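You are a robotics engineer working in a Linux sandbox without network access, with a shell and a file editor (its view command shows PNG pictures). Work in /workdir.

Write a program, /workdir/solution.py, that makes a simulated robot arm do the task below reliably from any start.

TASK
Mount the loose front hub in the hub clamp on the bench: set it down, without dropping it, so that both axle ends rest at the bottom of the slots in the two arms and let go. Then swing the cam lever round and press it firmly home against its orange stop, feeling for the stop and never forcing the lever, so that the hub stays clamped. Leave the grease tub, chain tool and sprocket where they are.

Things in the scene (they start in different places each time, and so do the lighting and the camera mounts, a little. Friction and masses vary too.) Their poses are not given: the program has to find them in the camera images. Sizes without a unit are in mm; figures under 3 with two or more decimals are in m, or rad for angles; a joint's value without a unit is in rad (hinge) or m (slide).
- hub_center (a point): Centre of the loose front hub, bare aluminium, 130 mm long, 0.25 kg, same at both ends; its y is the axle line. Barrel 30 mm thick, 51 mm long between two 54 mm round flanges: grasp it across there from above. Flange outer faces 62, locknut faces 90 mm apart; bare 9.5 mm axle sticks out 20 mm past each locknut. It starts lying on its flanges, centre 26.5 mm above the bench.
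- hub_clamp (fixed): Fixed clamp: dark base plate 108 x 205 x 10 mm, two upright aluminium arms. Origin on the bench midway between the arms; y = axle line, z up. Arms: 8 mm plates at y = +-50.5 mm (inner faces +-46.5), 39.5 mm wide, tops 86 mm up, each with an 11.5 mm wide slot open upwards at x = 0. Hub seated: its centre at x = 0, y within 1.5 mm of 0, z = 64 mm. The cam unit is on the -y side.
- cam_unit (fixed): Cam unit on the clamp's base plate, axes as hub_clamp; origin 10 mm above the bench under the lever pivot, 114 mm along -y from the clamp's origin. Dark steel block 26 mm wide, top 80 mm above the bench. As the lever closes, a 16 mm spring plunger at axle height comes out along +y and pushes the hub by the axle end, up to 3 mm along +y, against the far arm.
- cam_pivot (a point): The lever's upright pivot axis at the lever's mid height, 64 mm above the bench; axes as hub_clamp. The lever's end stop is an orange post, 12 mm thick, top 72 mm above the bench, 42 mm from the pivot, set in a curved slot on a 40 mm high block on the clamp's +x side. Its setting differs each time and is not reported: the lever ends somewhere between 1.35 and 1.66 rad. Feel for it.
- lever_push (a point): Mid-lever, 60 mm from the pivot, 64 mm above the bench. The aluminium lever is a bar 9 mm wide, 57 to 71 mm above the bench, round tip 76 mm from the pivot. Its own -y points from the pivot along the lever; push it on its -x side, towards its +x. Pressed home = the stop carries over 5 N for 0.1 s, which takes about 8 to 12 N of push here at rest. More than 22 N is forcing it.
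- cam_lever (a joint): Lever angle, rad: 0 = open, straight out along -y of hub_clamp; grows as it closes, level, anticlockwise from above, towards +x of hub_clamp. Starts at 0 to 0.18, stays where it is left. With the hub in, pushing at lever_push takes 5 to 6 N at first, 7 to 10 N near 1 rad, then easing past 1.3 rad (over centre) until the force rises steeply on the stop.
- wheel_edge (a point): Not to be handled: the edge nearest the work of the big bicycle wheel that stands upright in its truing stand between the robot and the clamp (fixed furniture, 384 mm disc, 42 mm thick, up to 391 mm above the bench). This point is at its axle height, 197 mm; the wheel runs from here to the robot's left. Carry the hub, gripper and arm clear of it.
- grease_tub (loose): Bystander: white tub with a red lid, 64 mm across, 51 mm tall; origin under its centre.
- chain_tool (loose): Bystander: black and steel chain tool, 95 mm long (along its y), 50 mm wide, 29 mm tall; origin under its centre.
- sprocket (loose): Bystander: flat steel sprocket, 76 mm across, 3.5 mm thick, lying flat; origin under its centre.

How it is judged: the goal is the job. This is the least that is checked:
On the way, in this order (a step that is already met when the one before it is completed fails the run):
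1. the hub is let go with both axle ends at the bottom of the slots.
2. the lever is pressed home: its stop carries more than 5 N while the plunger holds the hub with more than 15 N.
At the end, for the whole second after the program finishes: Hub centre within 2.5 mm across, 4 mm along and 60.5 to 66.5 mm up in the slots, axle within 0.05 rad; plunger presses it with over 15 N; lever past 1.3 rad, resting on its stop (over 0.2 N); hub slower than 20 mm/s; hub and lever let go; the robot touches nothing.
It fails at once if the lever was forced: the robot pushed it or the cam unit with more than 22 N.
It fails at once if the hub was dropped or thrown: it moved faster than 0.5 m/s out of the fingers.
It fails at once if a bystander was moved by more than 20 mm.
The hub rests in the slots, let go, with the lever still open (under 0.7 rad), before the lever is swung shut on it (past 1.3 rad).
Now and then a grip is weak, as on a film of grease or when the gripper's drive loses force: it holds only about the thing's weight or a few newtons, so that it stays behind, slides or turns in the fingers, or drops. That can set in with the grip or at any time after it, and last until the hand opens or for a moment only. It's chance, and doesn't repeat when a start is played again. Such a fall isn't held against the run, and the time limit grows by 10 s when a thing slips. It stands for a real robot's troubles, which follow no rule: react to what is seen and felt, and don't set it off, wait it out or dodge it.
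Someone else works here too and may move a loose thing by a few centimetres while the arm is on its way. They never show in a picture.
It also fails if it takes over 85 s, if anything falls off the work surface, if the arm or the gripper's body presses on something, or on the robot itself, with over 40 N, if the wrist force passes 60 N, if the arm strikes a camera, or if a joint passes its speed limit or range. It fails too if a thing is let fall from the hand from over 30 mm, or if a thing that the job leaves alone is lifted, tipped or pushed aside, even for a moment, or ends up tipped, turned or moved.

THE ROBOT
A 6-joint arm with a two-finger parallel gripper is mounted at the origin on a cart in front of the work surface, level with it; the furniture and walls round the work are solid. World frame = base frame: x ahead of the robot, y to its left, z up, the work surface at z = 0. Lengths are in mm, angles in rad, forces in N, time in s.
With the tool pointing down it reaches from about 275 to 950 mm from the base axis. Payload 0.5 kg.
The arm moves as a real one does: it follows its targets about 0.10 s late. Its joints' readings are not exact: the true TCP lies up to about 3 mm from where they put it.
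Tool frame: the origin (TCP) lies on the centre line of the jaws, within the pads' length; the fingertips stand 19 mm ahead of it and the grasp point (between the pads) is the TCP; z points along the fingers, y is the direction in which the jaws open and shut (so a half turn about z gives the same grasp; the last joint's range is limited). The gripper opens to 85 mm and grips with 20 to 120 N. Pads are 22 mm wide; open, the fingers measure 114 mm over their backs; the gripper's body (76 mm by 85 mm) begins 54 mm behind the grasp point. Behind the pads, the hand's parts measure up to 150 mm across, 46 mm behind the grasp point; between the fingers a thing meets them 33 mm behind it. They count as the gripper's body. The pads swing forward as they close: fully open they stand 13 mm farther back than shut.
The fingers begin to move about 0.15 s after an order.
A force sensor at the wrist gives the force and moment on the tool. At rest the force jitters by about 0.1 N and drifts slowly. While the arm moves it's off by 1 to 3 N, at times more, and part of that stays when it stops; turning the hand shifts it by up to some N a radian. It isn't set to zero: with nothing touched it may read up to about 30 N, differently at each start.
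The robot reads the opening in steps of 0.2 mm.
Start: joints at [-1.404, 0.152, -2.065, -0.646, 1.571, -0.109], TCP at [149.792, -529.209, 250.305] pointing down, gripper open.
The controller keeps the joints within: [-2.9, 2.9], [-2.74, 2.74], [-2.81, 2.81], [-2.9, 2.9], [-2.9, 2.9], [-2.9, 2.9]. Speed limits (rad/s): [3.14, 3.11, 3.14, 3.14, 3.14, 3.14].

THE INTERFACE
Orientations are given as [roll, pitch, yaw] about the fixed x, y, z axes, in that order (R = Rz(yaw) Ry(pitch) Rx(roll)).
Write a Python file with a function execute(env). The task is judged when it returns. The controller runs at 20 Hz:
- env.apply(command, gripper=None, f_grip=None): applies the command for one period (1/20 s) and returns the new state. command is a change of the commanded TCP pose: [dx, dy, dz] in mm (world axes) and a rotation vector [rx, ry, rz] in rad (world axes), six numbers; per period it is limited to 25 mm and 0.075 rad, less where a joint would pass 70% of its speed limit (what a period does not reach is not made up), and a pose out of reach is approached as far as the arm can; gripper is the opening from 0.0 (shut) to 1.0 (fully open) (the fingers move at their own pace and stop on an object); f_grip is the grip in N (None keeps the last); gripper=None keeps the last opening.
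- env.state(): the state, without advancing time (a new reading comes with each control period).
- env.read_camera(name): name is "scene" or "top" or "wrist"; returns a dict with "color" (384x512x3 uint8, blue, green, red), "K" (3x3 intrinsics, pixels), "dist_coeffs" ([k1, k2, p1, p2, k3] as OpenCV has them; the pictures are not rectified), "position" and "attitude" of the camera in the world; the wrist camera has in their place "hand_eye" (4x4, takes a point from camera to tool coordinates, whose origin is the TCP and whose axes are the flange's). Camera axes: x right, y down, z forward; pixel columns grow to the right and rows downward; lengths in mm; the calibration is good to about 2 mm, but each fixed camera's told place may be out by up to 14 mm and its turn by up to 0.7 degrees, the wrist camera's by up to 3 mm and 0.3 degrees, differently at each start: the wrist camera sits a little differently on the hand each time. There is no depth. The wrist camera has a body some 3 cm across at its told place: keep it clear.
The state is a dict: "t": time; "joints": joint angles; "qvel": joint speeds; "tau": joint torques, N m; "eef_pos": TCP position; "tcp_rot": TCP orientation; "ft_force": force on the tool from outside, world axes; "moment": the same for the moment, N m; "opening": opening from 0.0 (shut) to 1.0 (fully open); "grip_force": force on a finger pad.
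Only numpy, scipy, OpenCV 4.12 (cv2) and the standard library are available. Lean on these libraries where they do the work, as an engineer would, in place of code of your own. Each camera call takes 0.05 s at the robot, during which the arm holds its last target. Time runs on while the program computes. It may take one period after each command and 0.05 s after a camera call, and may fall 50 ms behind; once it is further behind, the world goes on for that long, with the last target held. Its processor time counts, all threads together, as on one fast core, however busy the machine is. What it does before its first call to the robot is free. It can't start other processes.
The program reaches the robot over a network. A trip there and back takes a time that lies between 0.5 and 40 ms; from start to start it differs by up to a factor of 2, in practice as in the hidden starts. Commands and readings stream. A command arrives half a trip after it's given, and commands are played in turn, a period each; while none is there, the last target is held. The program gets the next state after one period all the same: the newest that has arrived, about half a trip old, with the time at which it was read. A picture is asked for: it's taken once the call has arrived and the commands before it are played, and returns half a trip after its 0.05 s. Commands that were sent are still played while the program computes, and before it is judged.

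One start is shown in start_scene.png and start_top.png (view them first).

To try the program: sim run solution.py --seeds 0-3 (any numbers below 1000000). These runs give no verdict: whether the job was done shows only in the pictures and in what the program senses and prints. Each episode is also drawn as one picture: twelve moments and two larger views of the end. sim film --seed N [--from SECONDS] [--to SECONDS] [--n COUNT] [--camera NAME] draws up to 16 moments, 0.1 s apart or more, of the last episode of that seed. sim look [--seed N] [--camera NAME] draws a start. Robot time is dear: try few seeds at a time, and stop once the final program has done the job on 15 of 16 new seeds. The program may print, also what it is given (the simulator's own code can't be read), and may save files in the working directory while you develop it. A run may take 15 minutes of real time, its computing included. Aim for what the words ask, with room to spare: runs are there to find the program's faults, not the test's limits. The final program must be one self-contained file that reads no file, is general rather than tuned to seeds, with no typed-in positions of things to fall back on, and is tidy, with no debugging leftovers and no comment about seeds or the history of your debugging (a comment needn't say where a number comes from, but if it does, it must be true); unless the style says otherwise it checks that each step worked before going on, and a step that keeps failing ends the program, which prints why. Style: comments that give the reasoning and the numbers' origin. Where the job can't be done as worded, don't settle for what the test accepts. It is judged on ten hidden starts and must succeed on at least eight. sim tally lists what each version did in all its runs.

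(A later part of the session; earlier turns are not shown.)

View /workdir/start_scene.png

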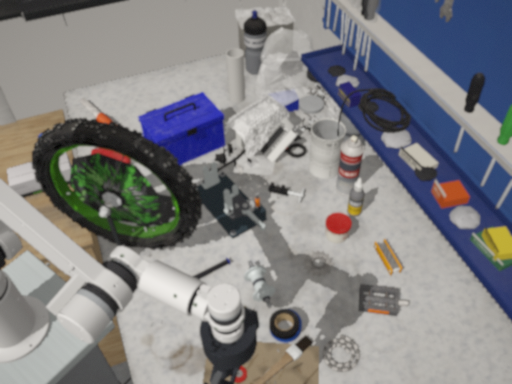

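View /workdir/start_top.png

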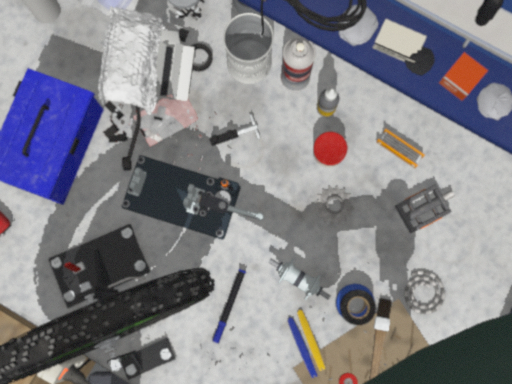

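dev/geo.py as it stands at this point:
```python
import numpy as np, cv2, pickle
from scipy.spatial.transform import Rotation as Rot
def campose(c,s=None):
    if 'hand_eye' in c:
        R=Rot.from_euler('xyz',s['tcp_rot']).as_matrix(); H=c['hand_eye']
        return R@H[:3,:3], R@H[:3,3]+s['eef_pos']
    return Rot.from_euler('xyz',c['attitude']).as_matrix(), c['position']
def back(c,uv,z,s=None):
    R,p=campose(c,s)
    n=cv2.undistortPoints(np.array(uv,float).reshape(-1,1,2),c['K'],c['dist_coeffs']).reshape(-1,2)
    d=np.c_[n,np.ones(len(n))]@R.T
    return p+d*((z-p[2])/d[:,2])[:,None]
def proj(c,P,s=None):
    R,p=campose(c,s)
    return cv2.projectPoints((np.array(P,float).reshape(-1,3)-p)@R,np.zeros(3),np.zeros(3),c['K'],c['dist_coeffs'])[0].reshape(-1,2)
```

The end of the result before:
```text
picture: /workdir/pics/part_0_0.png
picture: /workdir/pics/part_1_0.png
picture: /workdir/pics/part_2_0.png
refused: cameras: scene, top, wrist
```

```bash
cd /workdir; cat > dev/k0.py <<'E'
import numpy as np
from scipy.optimize import least_squares
P=np.array([[149.792,-529.209,250.305],[429.88,-400.41,250.9],[420.41,-380.97,150.87],[419.5,-379.75,89.04],[519.7,-330.02,250.77],[589.79,-150.38,250.7],[581.16,-139.1,170.34]])
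Q=np.array([[-1.404,0.152,-2.065],[-0.852,0.227,-1.97],[-0.843,0.368,-2.107],[-0.842,0.504,-2.132],[-0.664,0.284,-1.894],[-0.349,0.271,-1.912],[-0.336,0.381,-2.013]])
r=P[:,0]*np.cos(Q[:,0])+P[:,1]*np.sin(Q[:,0]);d=-P[:,0]*np.sin(Q[:,0])+P[:,1]*np.cos(Q[:,0]);print(d)
a=Q[:,1];b=Q[:,1]-Q[:,2];o=np.ones(7);z=0*o
A=np.r_[np.c_[np.sin(a),np.sin(b),o,z],np.c_[np.cos(a),np.cos(b),z,o]]
x=np.linalg.lstsq(A,np.r_[r,P[:,2]],rcond=None)[0];print(x,A@x-np.r_[r,P[:,2]])
E
python3 dev/k0.py
```

View /workdir/pics/part_0_0.png

View /workdir/pics/part_2_0.png

```text
[59.85175142 59.86551843 60.4647185  60.03421991 60.37472095 60.36920131
 60.29457203]
[436.55281035 410.54585812 153.09515829  66.06127325] [ 0.23218551 -0.42323388 -0.12554376  0.09859926 -0.08751387  0.28392248
  0.02158424  0.06149211 -0.09510209 -0.14523824  0.11068943  0.11032322
  0.05217968 -0.09434411]
```

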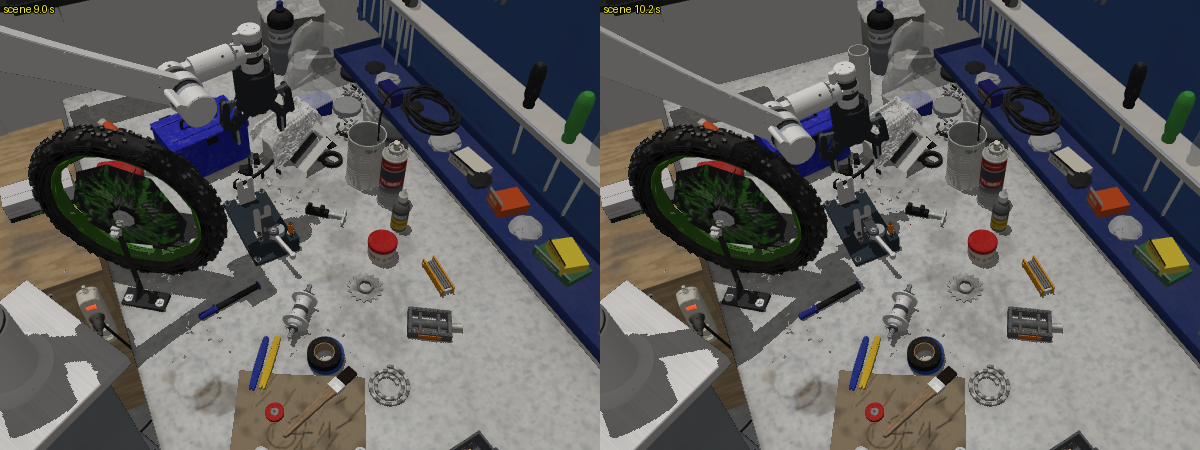

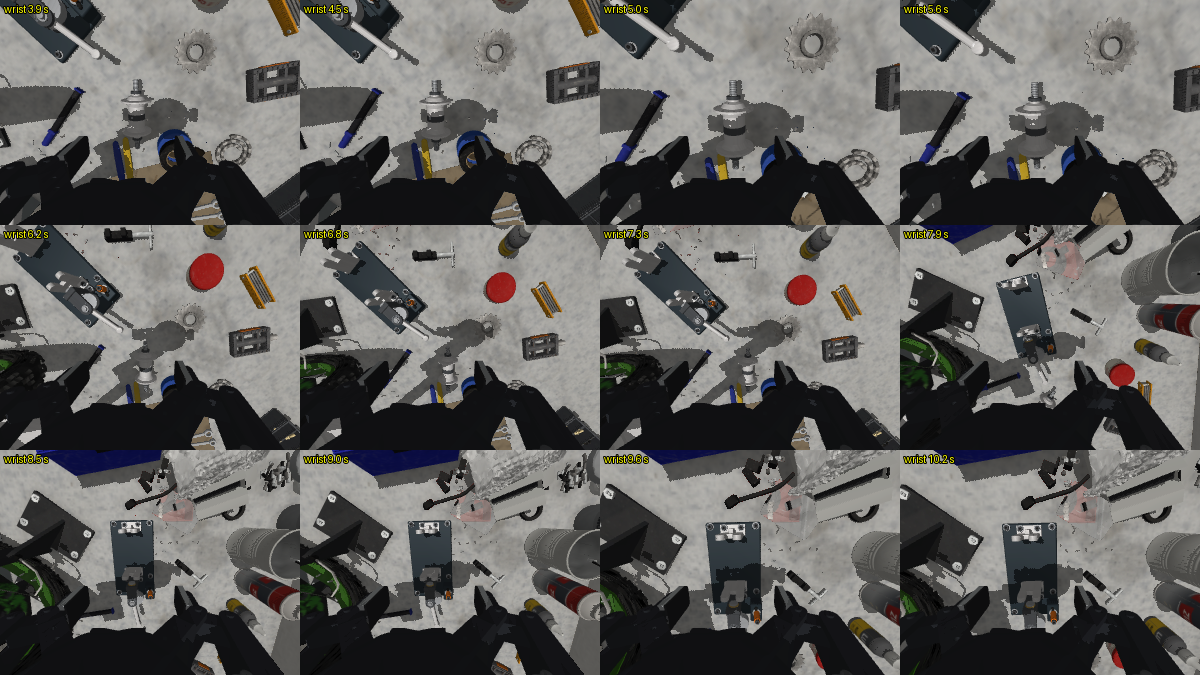

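```bash
cd /workdir; cat > dev/p1.py <<'E'
import pickle, numpy as np
from scipy.spatial.transform import Rotation as Rot
def execute(env):
    log=[];shots=[]
    s=env.state()
    cp=np.array(s['eef_pos']);cR=Rot.from_euler('xyz',s['tcp_rot'])
    def step(p,R,g=None):
        nonlocal cp,cR
        s=env.apply(np.r_[p-cp,(R*cR.inv()).as_rotvec()],g,60);cp,cR=p,R
        log.append((cp,cR.as_quat(),s));return s
    def move(p,yaw,lean=0,az=-0.51,g=None,hold=10):
        p=np.array(p,float);R=Rot.from_rotvec(lean*np.array([-np.sin(az),np.cos(az),0]))*Rot.from_euler('xyz',[np.pi,0,yaw]);p0,R0=cp,cR
        rv=(R*R0.inv()).as_rotvec()
        n=int(max(np.linalg.norm(p-p0)/9,np.linalg.norm(rv)/0.035,10))
        for i in range(1,n+1):
            u=0.5-0.5*np.cos(np.pi*i/n);step(p0+u*(p-p0),Rot.from_rotvec(u*rv)*R0,g)
        for i in range(hold):s=step(cp,cR)
        d={n:env.read_camera(n) for n in('wrist','scene','top')};d['s']=s;shots.append(d)
        print(len(shots)-1,np.round(s['eef_pos']-cp,2),np.round(s['joints'],3),np.round(s['ft_force'],2),s['t'],s['opening'],s['grip_force'])
        pickle.dump((log,shots),open('data/survey0.pkl','wb'))
    move([430,-400,250],-0.7)
    move([560,-250,250],0.5,0.3)
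    move([570,-160,220],1.06,0.0)
    move([570,-160,150],1.06,0.45)
    move([563,-168,120],1.06,0.5)
    move([540,-210,120],1.06,0.5)
    move([580,-150,160],-0.5,0.5)
    move([590,-120,220],-2.08,0.1)
    move([590,-120,130],-2.08,0.5)
    move([540,-220,160],-0.5,0.6,-1.3)
    move([440,-380,200],-0.5,0.2)
    move([410,-385,110],0.31)
    move([420,-380,70],0.31,g=0.7)
    move([420,-380,28],0.31)
    move([420,-380,28],0.31,g=0)
    move([420,-380,130],0.31)
    move([540,-330,160],0.7,0.4)
    move([580,-138,130],1.06,0.45)
    move([580,-138,105],1.06,0.45)
E
sim run dev/p1.py --seeds 0; cat > dev/mont.py <<'E'
import cv2,numpy as np
def mont(ims,fn,w=3):
    ims=list(ims)
    while len(ims)%w: ims.append(ims[0]*0)
    cv2.imwrite(fn,np.vstack([np.hstack(ims[i:i+w]) for i in range(0,len(ims),w)]))
E
python3 -c "
import pickle,sys; sys.path.insert(0,'dev'); from mont import *
l,sh=pickle.load(open('data/survey0.pkl','rb'))
mont([s['wrist']['color'] for s in sh[1:]],'wrist.png',4)
mont([sh[i][n]['color'] for n in ('scene','top') for i in (2,4,13,18) if i<len(sh)],'scene.png',4)"
```

View /workdir/wrist.png

View /workdir/scene.png

```text
seed 0: ran (36.08 s)
  peaks (forces smoothed over 0.04 s; joint_speed as a share of its limit): {'wrist_N': 4.87, 'joint_speed': 0.48}
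  printed:
    0 [-0.05 -0.49  1.  ] [-0.852  0.228 -1.97  -0.629  1.571 -0.152] [ -0.03   6.05 -10.5 ] 2.1833 0.9995316159250585 0.0
    1 [ 0.03 -0.38  0.52] [-0.518  0.365 -1.677 -0.172  1.57  -1.018] [-3.22  0.65 -9.2 ] 4.7083 0.9995316159250585 0.0
    2 [ 0.41 -0.7   0.75] [-0.376  0.284 -1.986 -0.7    1.572 -1.436] [ -2.09  -1.94 -10.46] 6.3833 0.9995316159250585 0.0
    3 [0.04 0.12 2.13] [-0.392  0.497 -1.731 -0.213  1.623 -1.465] [-2.07 -1.64 -9.22] 7.7583 0.9995316159250585 0.0
    4 [-0.07 -0.55 -0.24] [-0.41   0.556 -1.724 -0.21   1.621 -1.482] [-2.13 -1.99 -8.94] 9.0333 0.9995316159250585 0.0
    5 [-0.07 -1.06  0.76] [-0.482  0.542 -1.744 -0.216  1.587 -1.544] [-2.13 -2.15 -9.07] 10.3083 0.9995316159250585 0.0
    6 [-0.12 -0.53  0.44] [-0.375  0.518 -1.664 -0.117  1.635  0.109] [-0.61  5.   -8.06] 13.2833 0.9995316159250585 0.0
    7 [ 0.22 -0.55  1.02] [-0.307  0.319 -1.893 -0.543  1.589  1.772] [  6.57   4.06 -10.41] 16.3583 0.9995316159250585 0.0
    8 [-0.21  0.17  0.85] [-0.328  0.562 -1.681 -0.179  1.655  1.73 ] [  5.63   4.41 -11.57] 17.6833 0.9995316159250585 0.0
    9 [ 0.04 -0.49  0.72] [-0.612  0.469 -1.777 -0.192  1.938 -0.203] [-0.47  5.   -7.43] 20.9083 0.9995316159250585 0.0
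    10 [ 0.17 -0.59  0.54] [-0.797  0.333 -1.901 -0.472  1.515 -0.292] [-0.79  5.7  -9.25] 22.7333 0.9995316159250585 0.0
    11 [ 0.15 -0.45  1.2 ] [-0.862  0.448 -2.137 -1.016  1.572 -1.172] [-3.13  2.27 -9.99] 24.6583 0.9995316159250585 0.0
    12 [-0.5   0.08 -1.07] [-0.843  0.552 -2.133 -1.112  1.572 -1.153] [ -3.08   1.81 -10.01] 25.9333 0.7007025761124122 0.0
    13 [-0.05 -0.22 -0.4 ] [-0.842  0.656 -2.128 -1.212  1.573 -1.153] [ -3.19   1.93 -10.27] 27.2083 0.7007025761124122 0.0
    14 [ 0.41 -0.64  0.98] [-0.842  0.653 -2.128 -1.213  1.573 -1.152] [ -3.27   1.84 -10.32] 28.4833 0.33180327868852455 59.0210223197937
    15 [-0.13 -0.11  0.85] [-0.842  0.409 -2.12  -0.959  1.573 -1.152] [ -3.02   2.35 -13.29] 29.8083 0.33180327868852455 59.27758276462555
    16 [ 0.07 -0.53 -0.18] [-0.63   0.55  -1.628 -0.209  1.526 -1.32 ] [ -2.75  -0.23 -11.69] 31.3333 0.33180327868852455 59.299689531326294
    17 [ 0.17 -0.34  0.91] [-0.357  0.535 -1.733 -0.253  1.639 -1.432] [ -2.03  -1.75 -11.98] 33.2083 0.33180327868852455 59.311038851737976
    18 [-0.27 -0.15 -0.24] [-0.357  0.575 -1.748 -0.306  1.639 -1.432] [ -2.03  -1.83 -12.08] 34.4833 0.33180327868852455 59.31054174900055
seed 0 drawn, picture: /workdir/pics/film_3_0.png
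1 run
```

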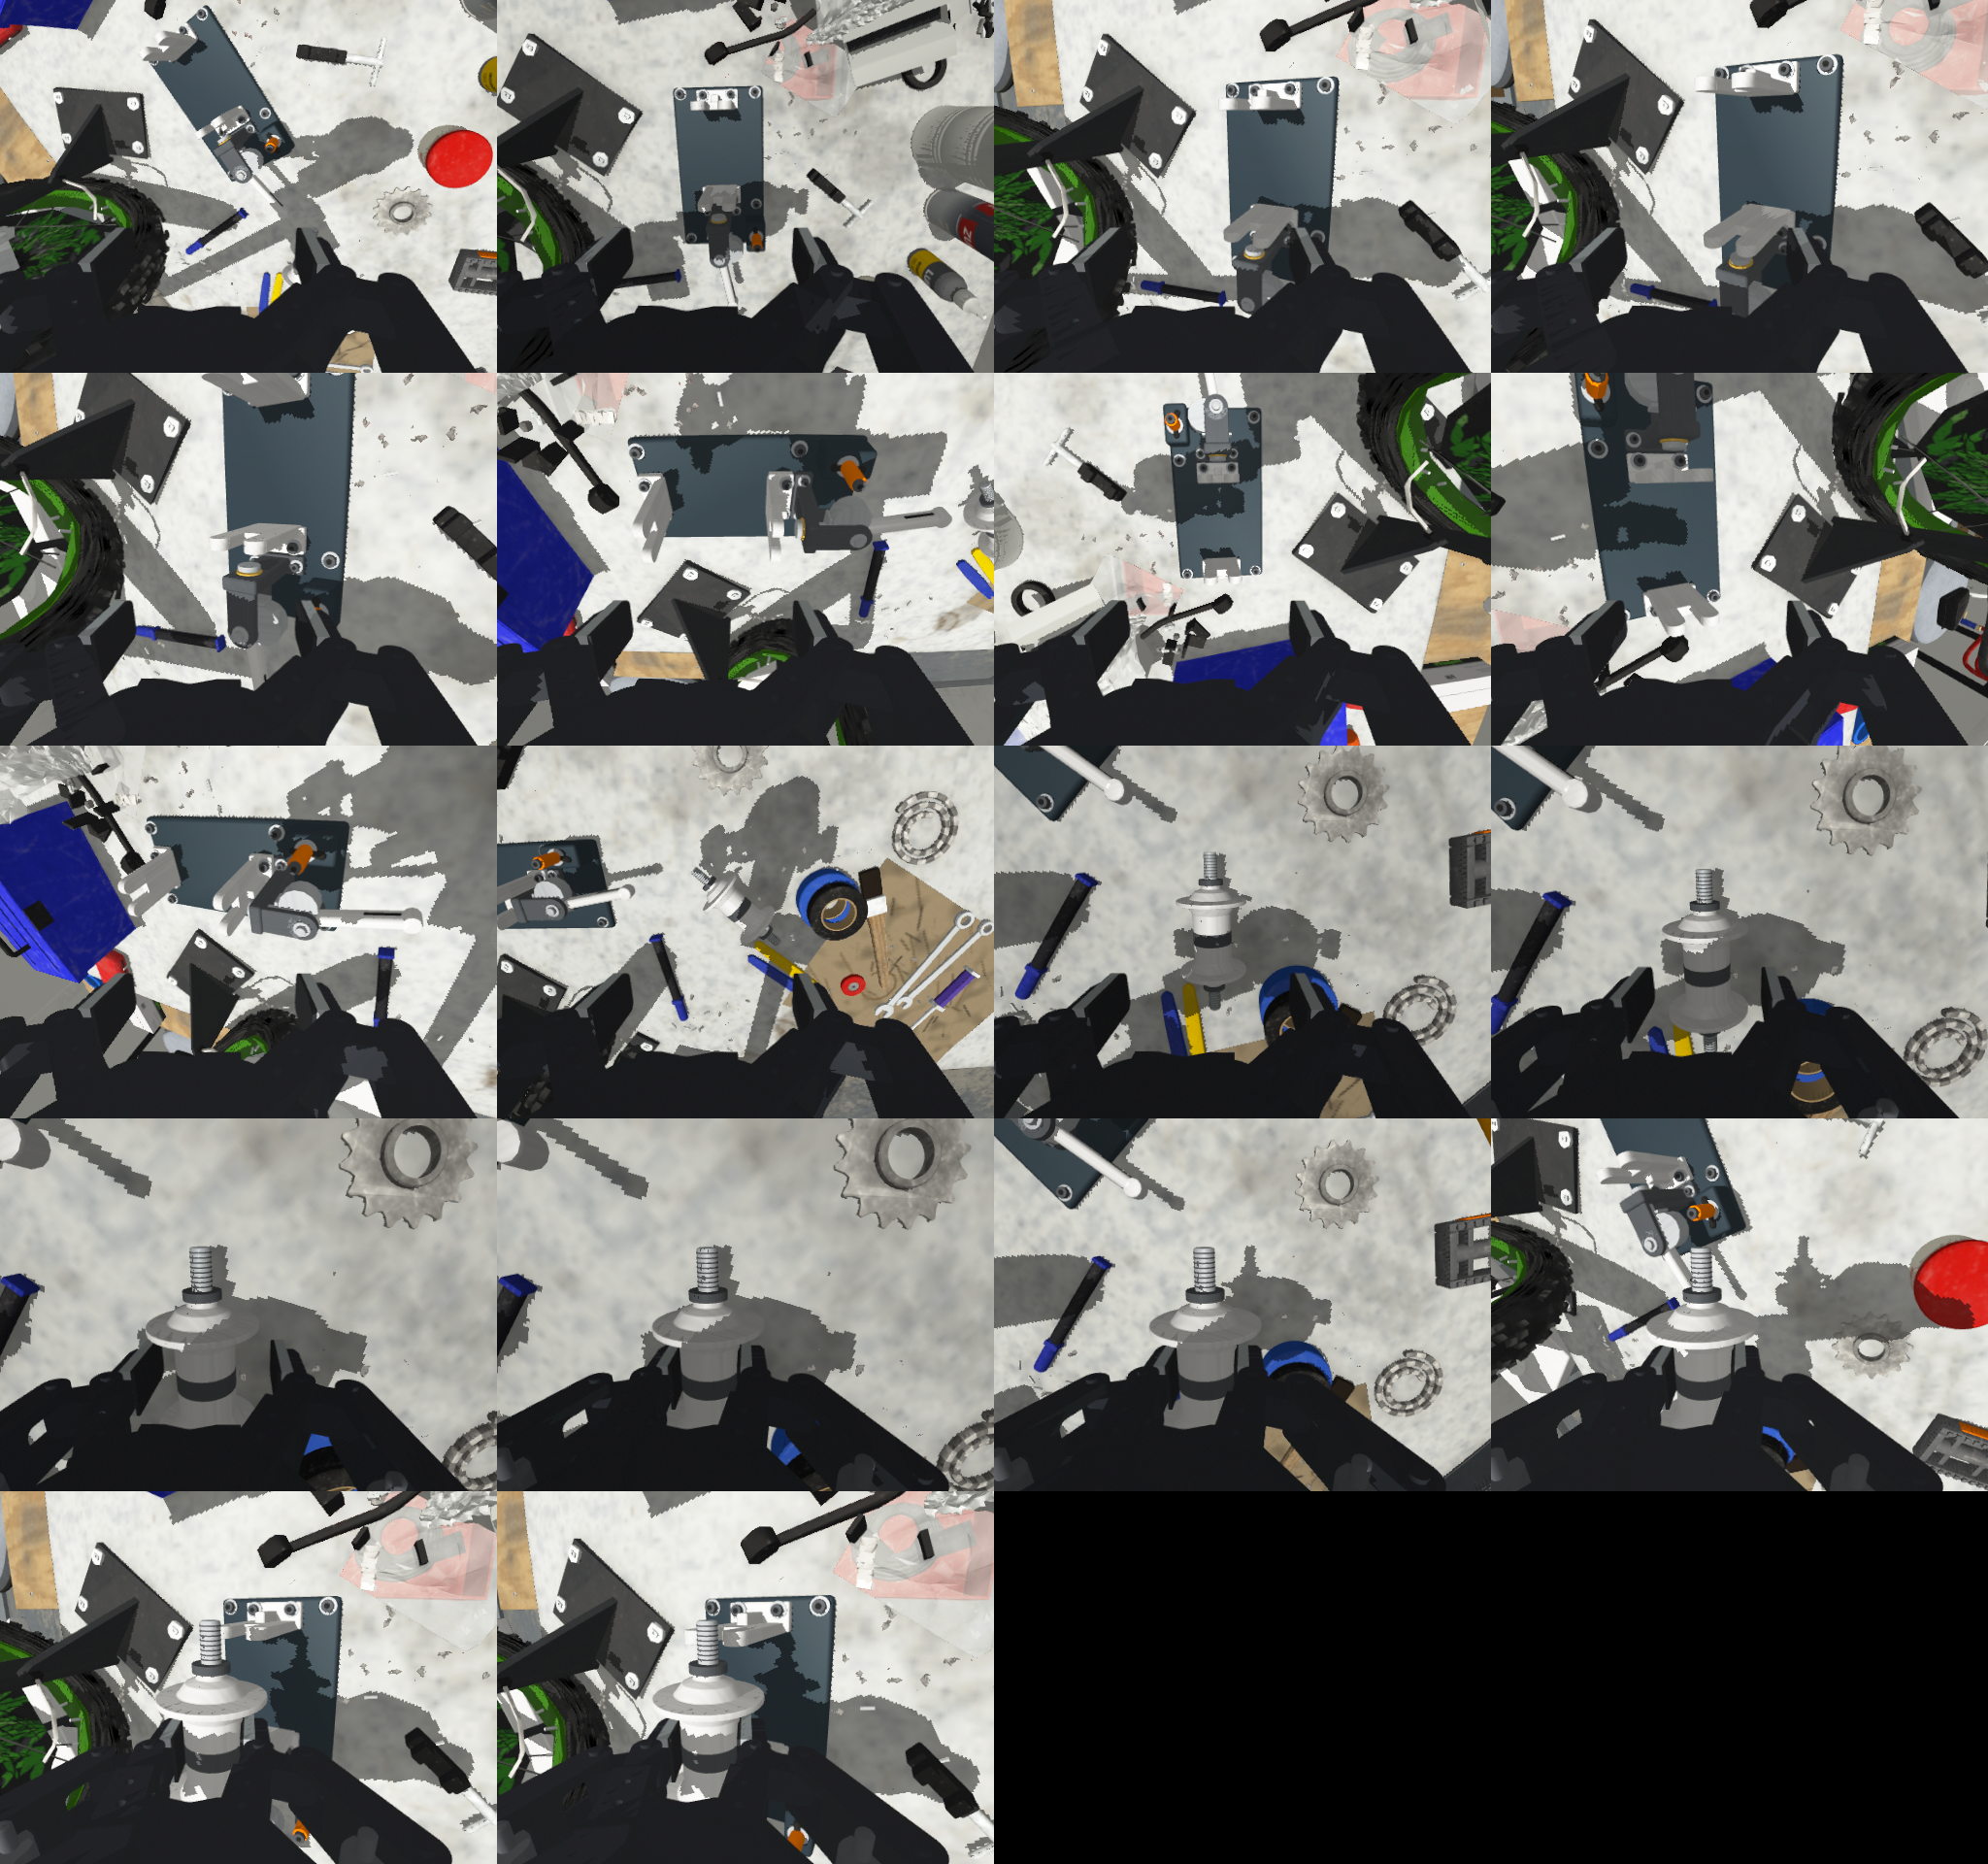

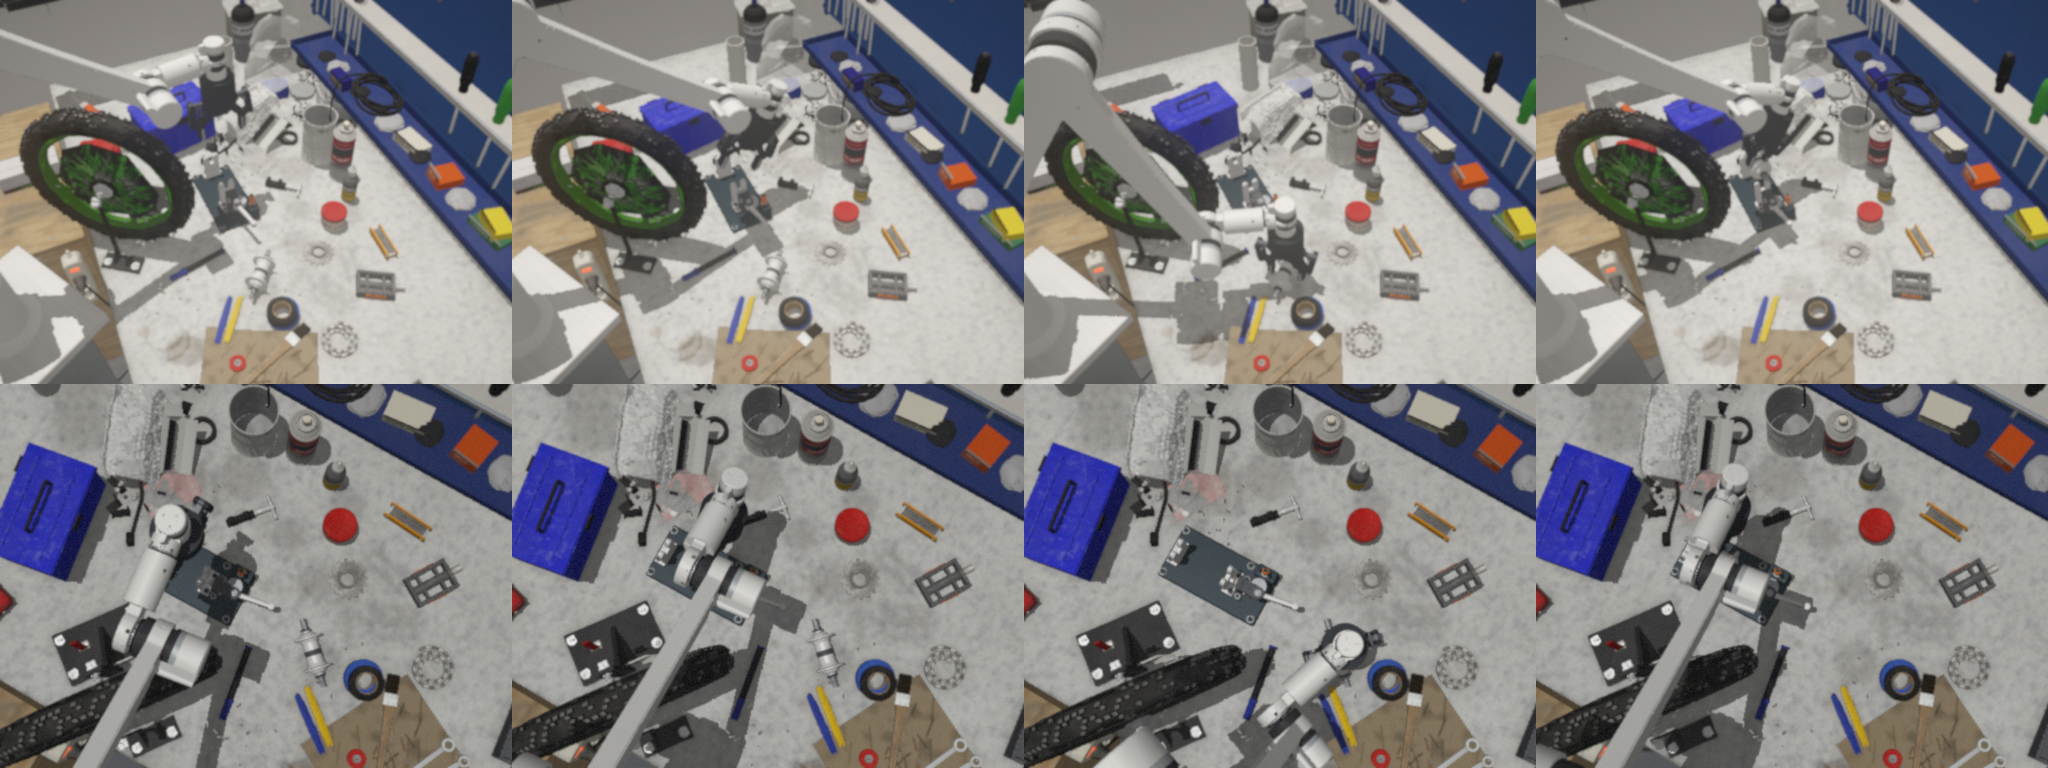

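```bash
cd /workdir; cat > dev/k1.py <<'E'
import sys; sys.path.insert(0,'dev')
from geo import *
from scipy.optimize import least_squares
np.set_printoptions(precision=3,suppress=True,linewidth=150)
l,sh=pickle.load(open('data/survey0.pkl','rb'))
S=[x[2] for x in l[::5]]
def fk(q,x):
    h,a2,a3,a4,d,L,e=x
    R1=Rot.from_euler('z',q[0]); R2=R1*Rot.from_euler('y',q[1]); R3=R2*Rot.from_euler('y',-q[2]); R4=R3*Rot.from_euler('y',q[3])
    p=np.array([0,0,h])+R2.apply([0,d,a2])+R3.apply([0,0,a3])+R4.apply([e,0,a4])
    return p,R4
def res(x):
    r=[]
    for s in S:
        p,R4=fk(s['joints'],x); R=Rot.from_euler('xyz',s['tcp_rot'])
        r+=list(p+R.apply([0,0,x[5]])-s['eef_pos'])
    return r
o=least_squares(res,[320,436,410,153,60,255,0]);print(o.x,np.std(o.fun))
for s in [x['s'] for x in sh[:10]]:
    p,R4=fk(s['joints'],o.x); R=Rot.from_euler('xyz',s['tcp_rot'])
    print(s['joints'][4:],(R4.inv()*R).as_matrix()[:,2],(R4.inv()*R).as_matrix()[2])
for i in range(0,60,2): print(l[i][2]['t'],l[i][0],l[i][2]['eef_pos'],l[i][2]['ft_force'])
z=lambda i,x0,y0,w,h,f:cv2.resize(sh[i]['wrist']['color'][y0:y0+h,x0:x0+w],None,fx=f,fy=f,interpolation=cv2.INTER_CUBIC)
from mont import mont
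mont([z(6,120,40,380,190,4),z(9,110,50,380,190,4)],'m.png',1)
mont([z(2,150,70,160,240,4),z(4,200,40,160,240,4),z(7,160,0,160,240,4),z(18,150,90,160,240,4),z(14,140,110,160,240,4),z(11,150,90,160,240,4)],'m2.png',3)
E
python3 dev/k1.py
```

View /workdir/m.png

View /workdir/m2.png

```text
[259.58 436.74 409.65 153.6   59.96 194.35  -0.  ] 4.2901406292582856e-13
[ 1.571 -0.152] [ 1. -0. -0.] [ 0.988  0.151 -0.   ]
[ 1.57  -1.018] [ 1.    -0.001 -0.   ] [ 0.525  0.851 -0.   ]
[ 1.572 -1.436] [ 1.     0.001 -0.   ] [ 0.134  0.991 -0.   ]
[ 1.623 -1.465] [0.999 0.053 0.   ] [0.106 0.994 0.   ]
[ 1.621 -1.482] [0.999 0.05  0.   ] [0.089 0.996 0.   ]
[ 1.587 -1.544] [ 1.     0.016 -0.   ] [ 0.027  1.    -0.   ]
[1.635 0.109] [ 0.998  0.064 -0.   ] [ 0.994 -0.109 -0.   ]
[1.589 1.772] [ 1.     0.019 -0.   ] [-0.2  -0.98 -0.  ]
[1.655 1.73 ] [ 0.996  0.084 -0.   ] [-0.158 -0.987 -0.   ]
[ 1.938 -0.203] [ 0.933  0.359 -0.   ] [ 0.979  0.202 -0.   ]
0.0333 [ 150.303 -528.46   249.64 ] [ 149.705 -528.737  249.642] [  3.34    6.219 -10.319]
0.1333 [ 155.055 -526.277  249.647] [ 149.703 -528.715  249.611] [  3.154   6.086 -10.239]
0.2333 [ 164.398 -521.986  249.659] [ 151.957 -528.078  249.62 ] [  1.89    5.994 -10.618]
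0.3333 [ 178.012 -515.733  249.676] [ 159.857 -525.364  249.646] [ 2.099  6.211 -9.865]
0.4333 [ 195.436 -507.731  249.698] [ 172.42  -519.404  249.711] [ 2.264  5.397 -9.645]
0.5333 [ 216.074 -498.252  249.725] [ 188.849 -511.579  250.028] [  2.061   6.867 -12.256]
0.6333 [ 239.225 -487.619  249.755] [ 208.404 -502.592  250.234] [  1.483   7.24  -11.043]
0.7333 [ 264.1   -476.195  249.787] [ 230.637 -492.389  250.302] [  0.707   5.071 -10.364]
0.8333 [ 289.852 -464.367  249.82 ] [ 254.544 -480.464  250.31 ] [  0.144   5.276 -10.18 ]
0.9333 [ 315.605 -452.54   249.853] [ 279.18  -467.064  250.485] [  1.227   5.906 -11.988]
1.0333 [ 340.48  -441.115  249.885] [ 304.785 -455.123  251.263] [ 1.659  7.164 -9.28 ]
1.1333 [ 363.631 -430.482  249.915] [ 330.169 -443.984  251.725] [  1.837   6.983 -10.607]
1.2333 [ 384.269 -421.003  249.941] [ 353.978 -433.038  251.702] [  1.055   6.75  -10.594]
1.3333 [ 401.693 -413.001  249.964] [ 375.567 -423.09   251.677] [ -0.589   6.448 -10.839]
1.4333 [ 415.307 -406.748  249.981] [ 394.262 -414.479  251.682] [  1.114   5.195 -10.872]
1.5333 [ 424.65  -402.457  249.993] [ 409.444 -407.632  251.603] [ -0.165   6.824 -10.817]
1.6333 [ 429.402 -400.275  249.999] [ 420.799 -403.311  251.386] [ 0.725  6.086 -9.554]
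1.7333 [ 430. -400.  250.] [ 427.536 -400.902  250.947] [  0.903   6.452 -10.517]
1.8333 [ 430. -400.  250.] [ 429.663 -400.226  250.68 ] [  0.264   5.924 -10.539]
1.9333 [ 430. -400.  250.] [ 429.784 -400.284  250.718] [  0.175   5.91  -10.443]
2.0333 [ 430. -400.  250.] [ 429.853 -400.363  250.852] [  0.24    6.025 -10.5  ]
2.1333 [ 430. -400.  250.] [ 429.921 -400.454  250.981] [  0.045   5.954 -10.54 ]
2.5083 [ 430.262 -399.698  250.   ] [ 430.011 -400.547  250.587] [ -0.12    5.948 -10.678]
2.6083 [ 432.342 -397.297  250.   ] [ 429.991 -400.433  250.543] [ -0.093   5.71  -10.713]
2.7083 [ 436.437 -392.573  250.   ] [ 431.206 -398.901  250.633] [ -0.453   5.977 -10.928]
2.8083 [ 442.414 -385.676  250.   ] [ 434.655 -394.97   250.574] [ -0.191   5.439 -10.664]
2.9083 [ 450.081 -376.83   250.   ] [ 440.022 -388.828  250.544] [ -0.141   4.94  -10.538]
3.0083 [ 459.192 -366.317  250.   ] [ 447.061 -380.734  250.57 ] [-2.348  3.822 -9.925]
3.1083 [ 469.453 -354.477  250.   ] [ 455.617 -370.885  250.611] [ -0.217   6.184 -10.199]
3.2083 [ 480.536 -341.689  250.   ] [ 465.433 -359.585  250.667] [-2.102  3.878 -9.834]
```

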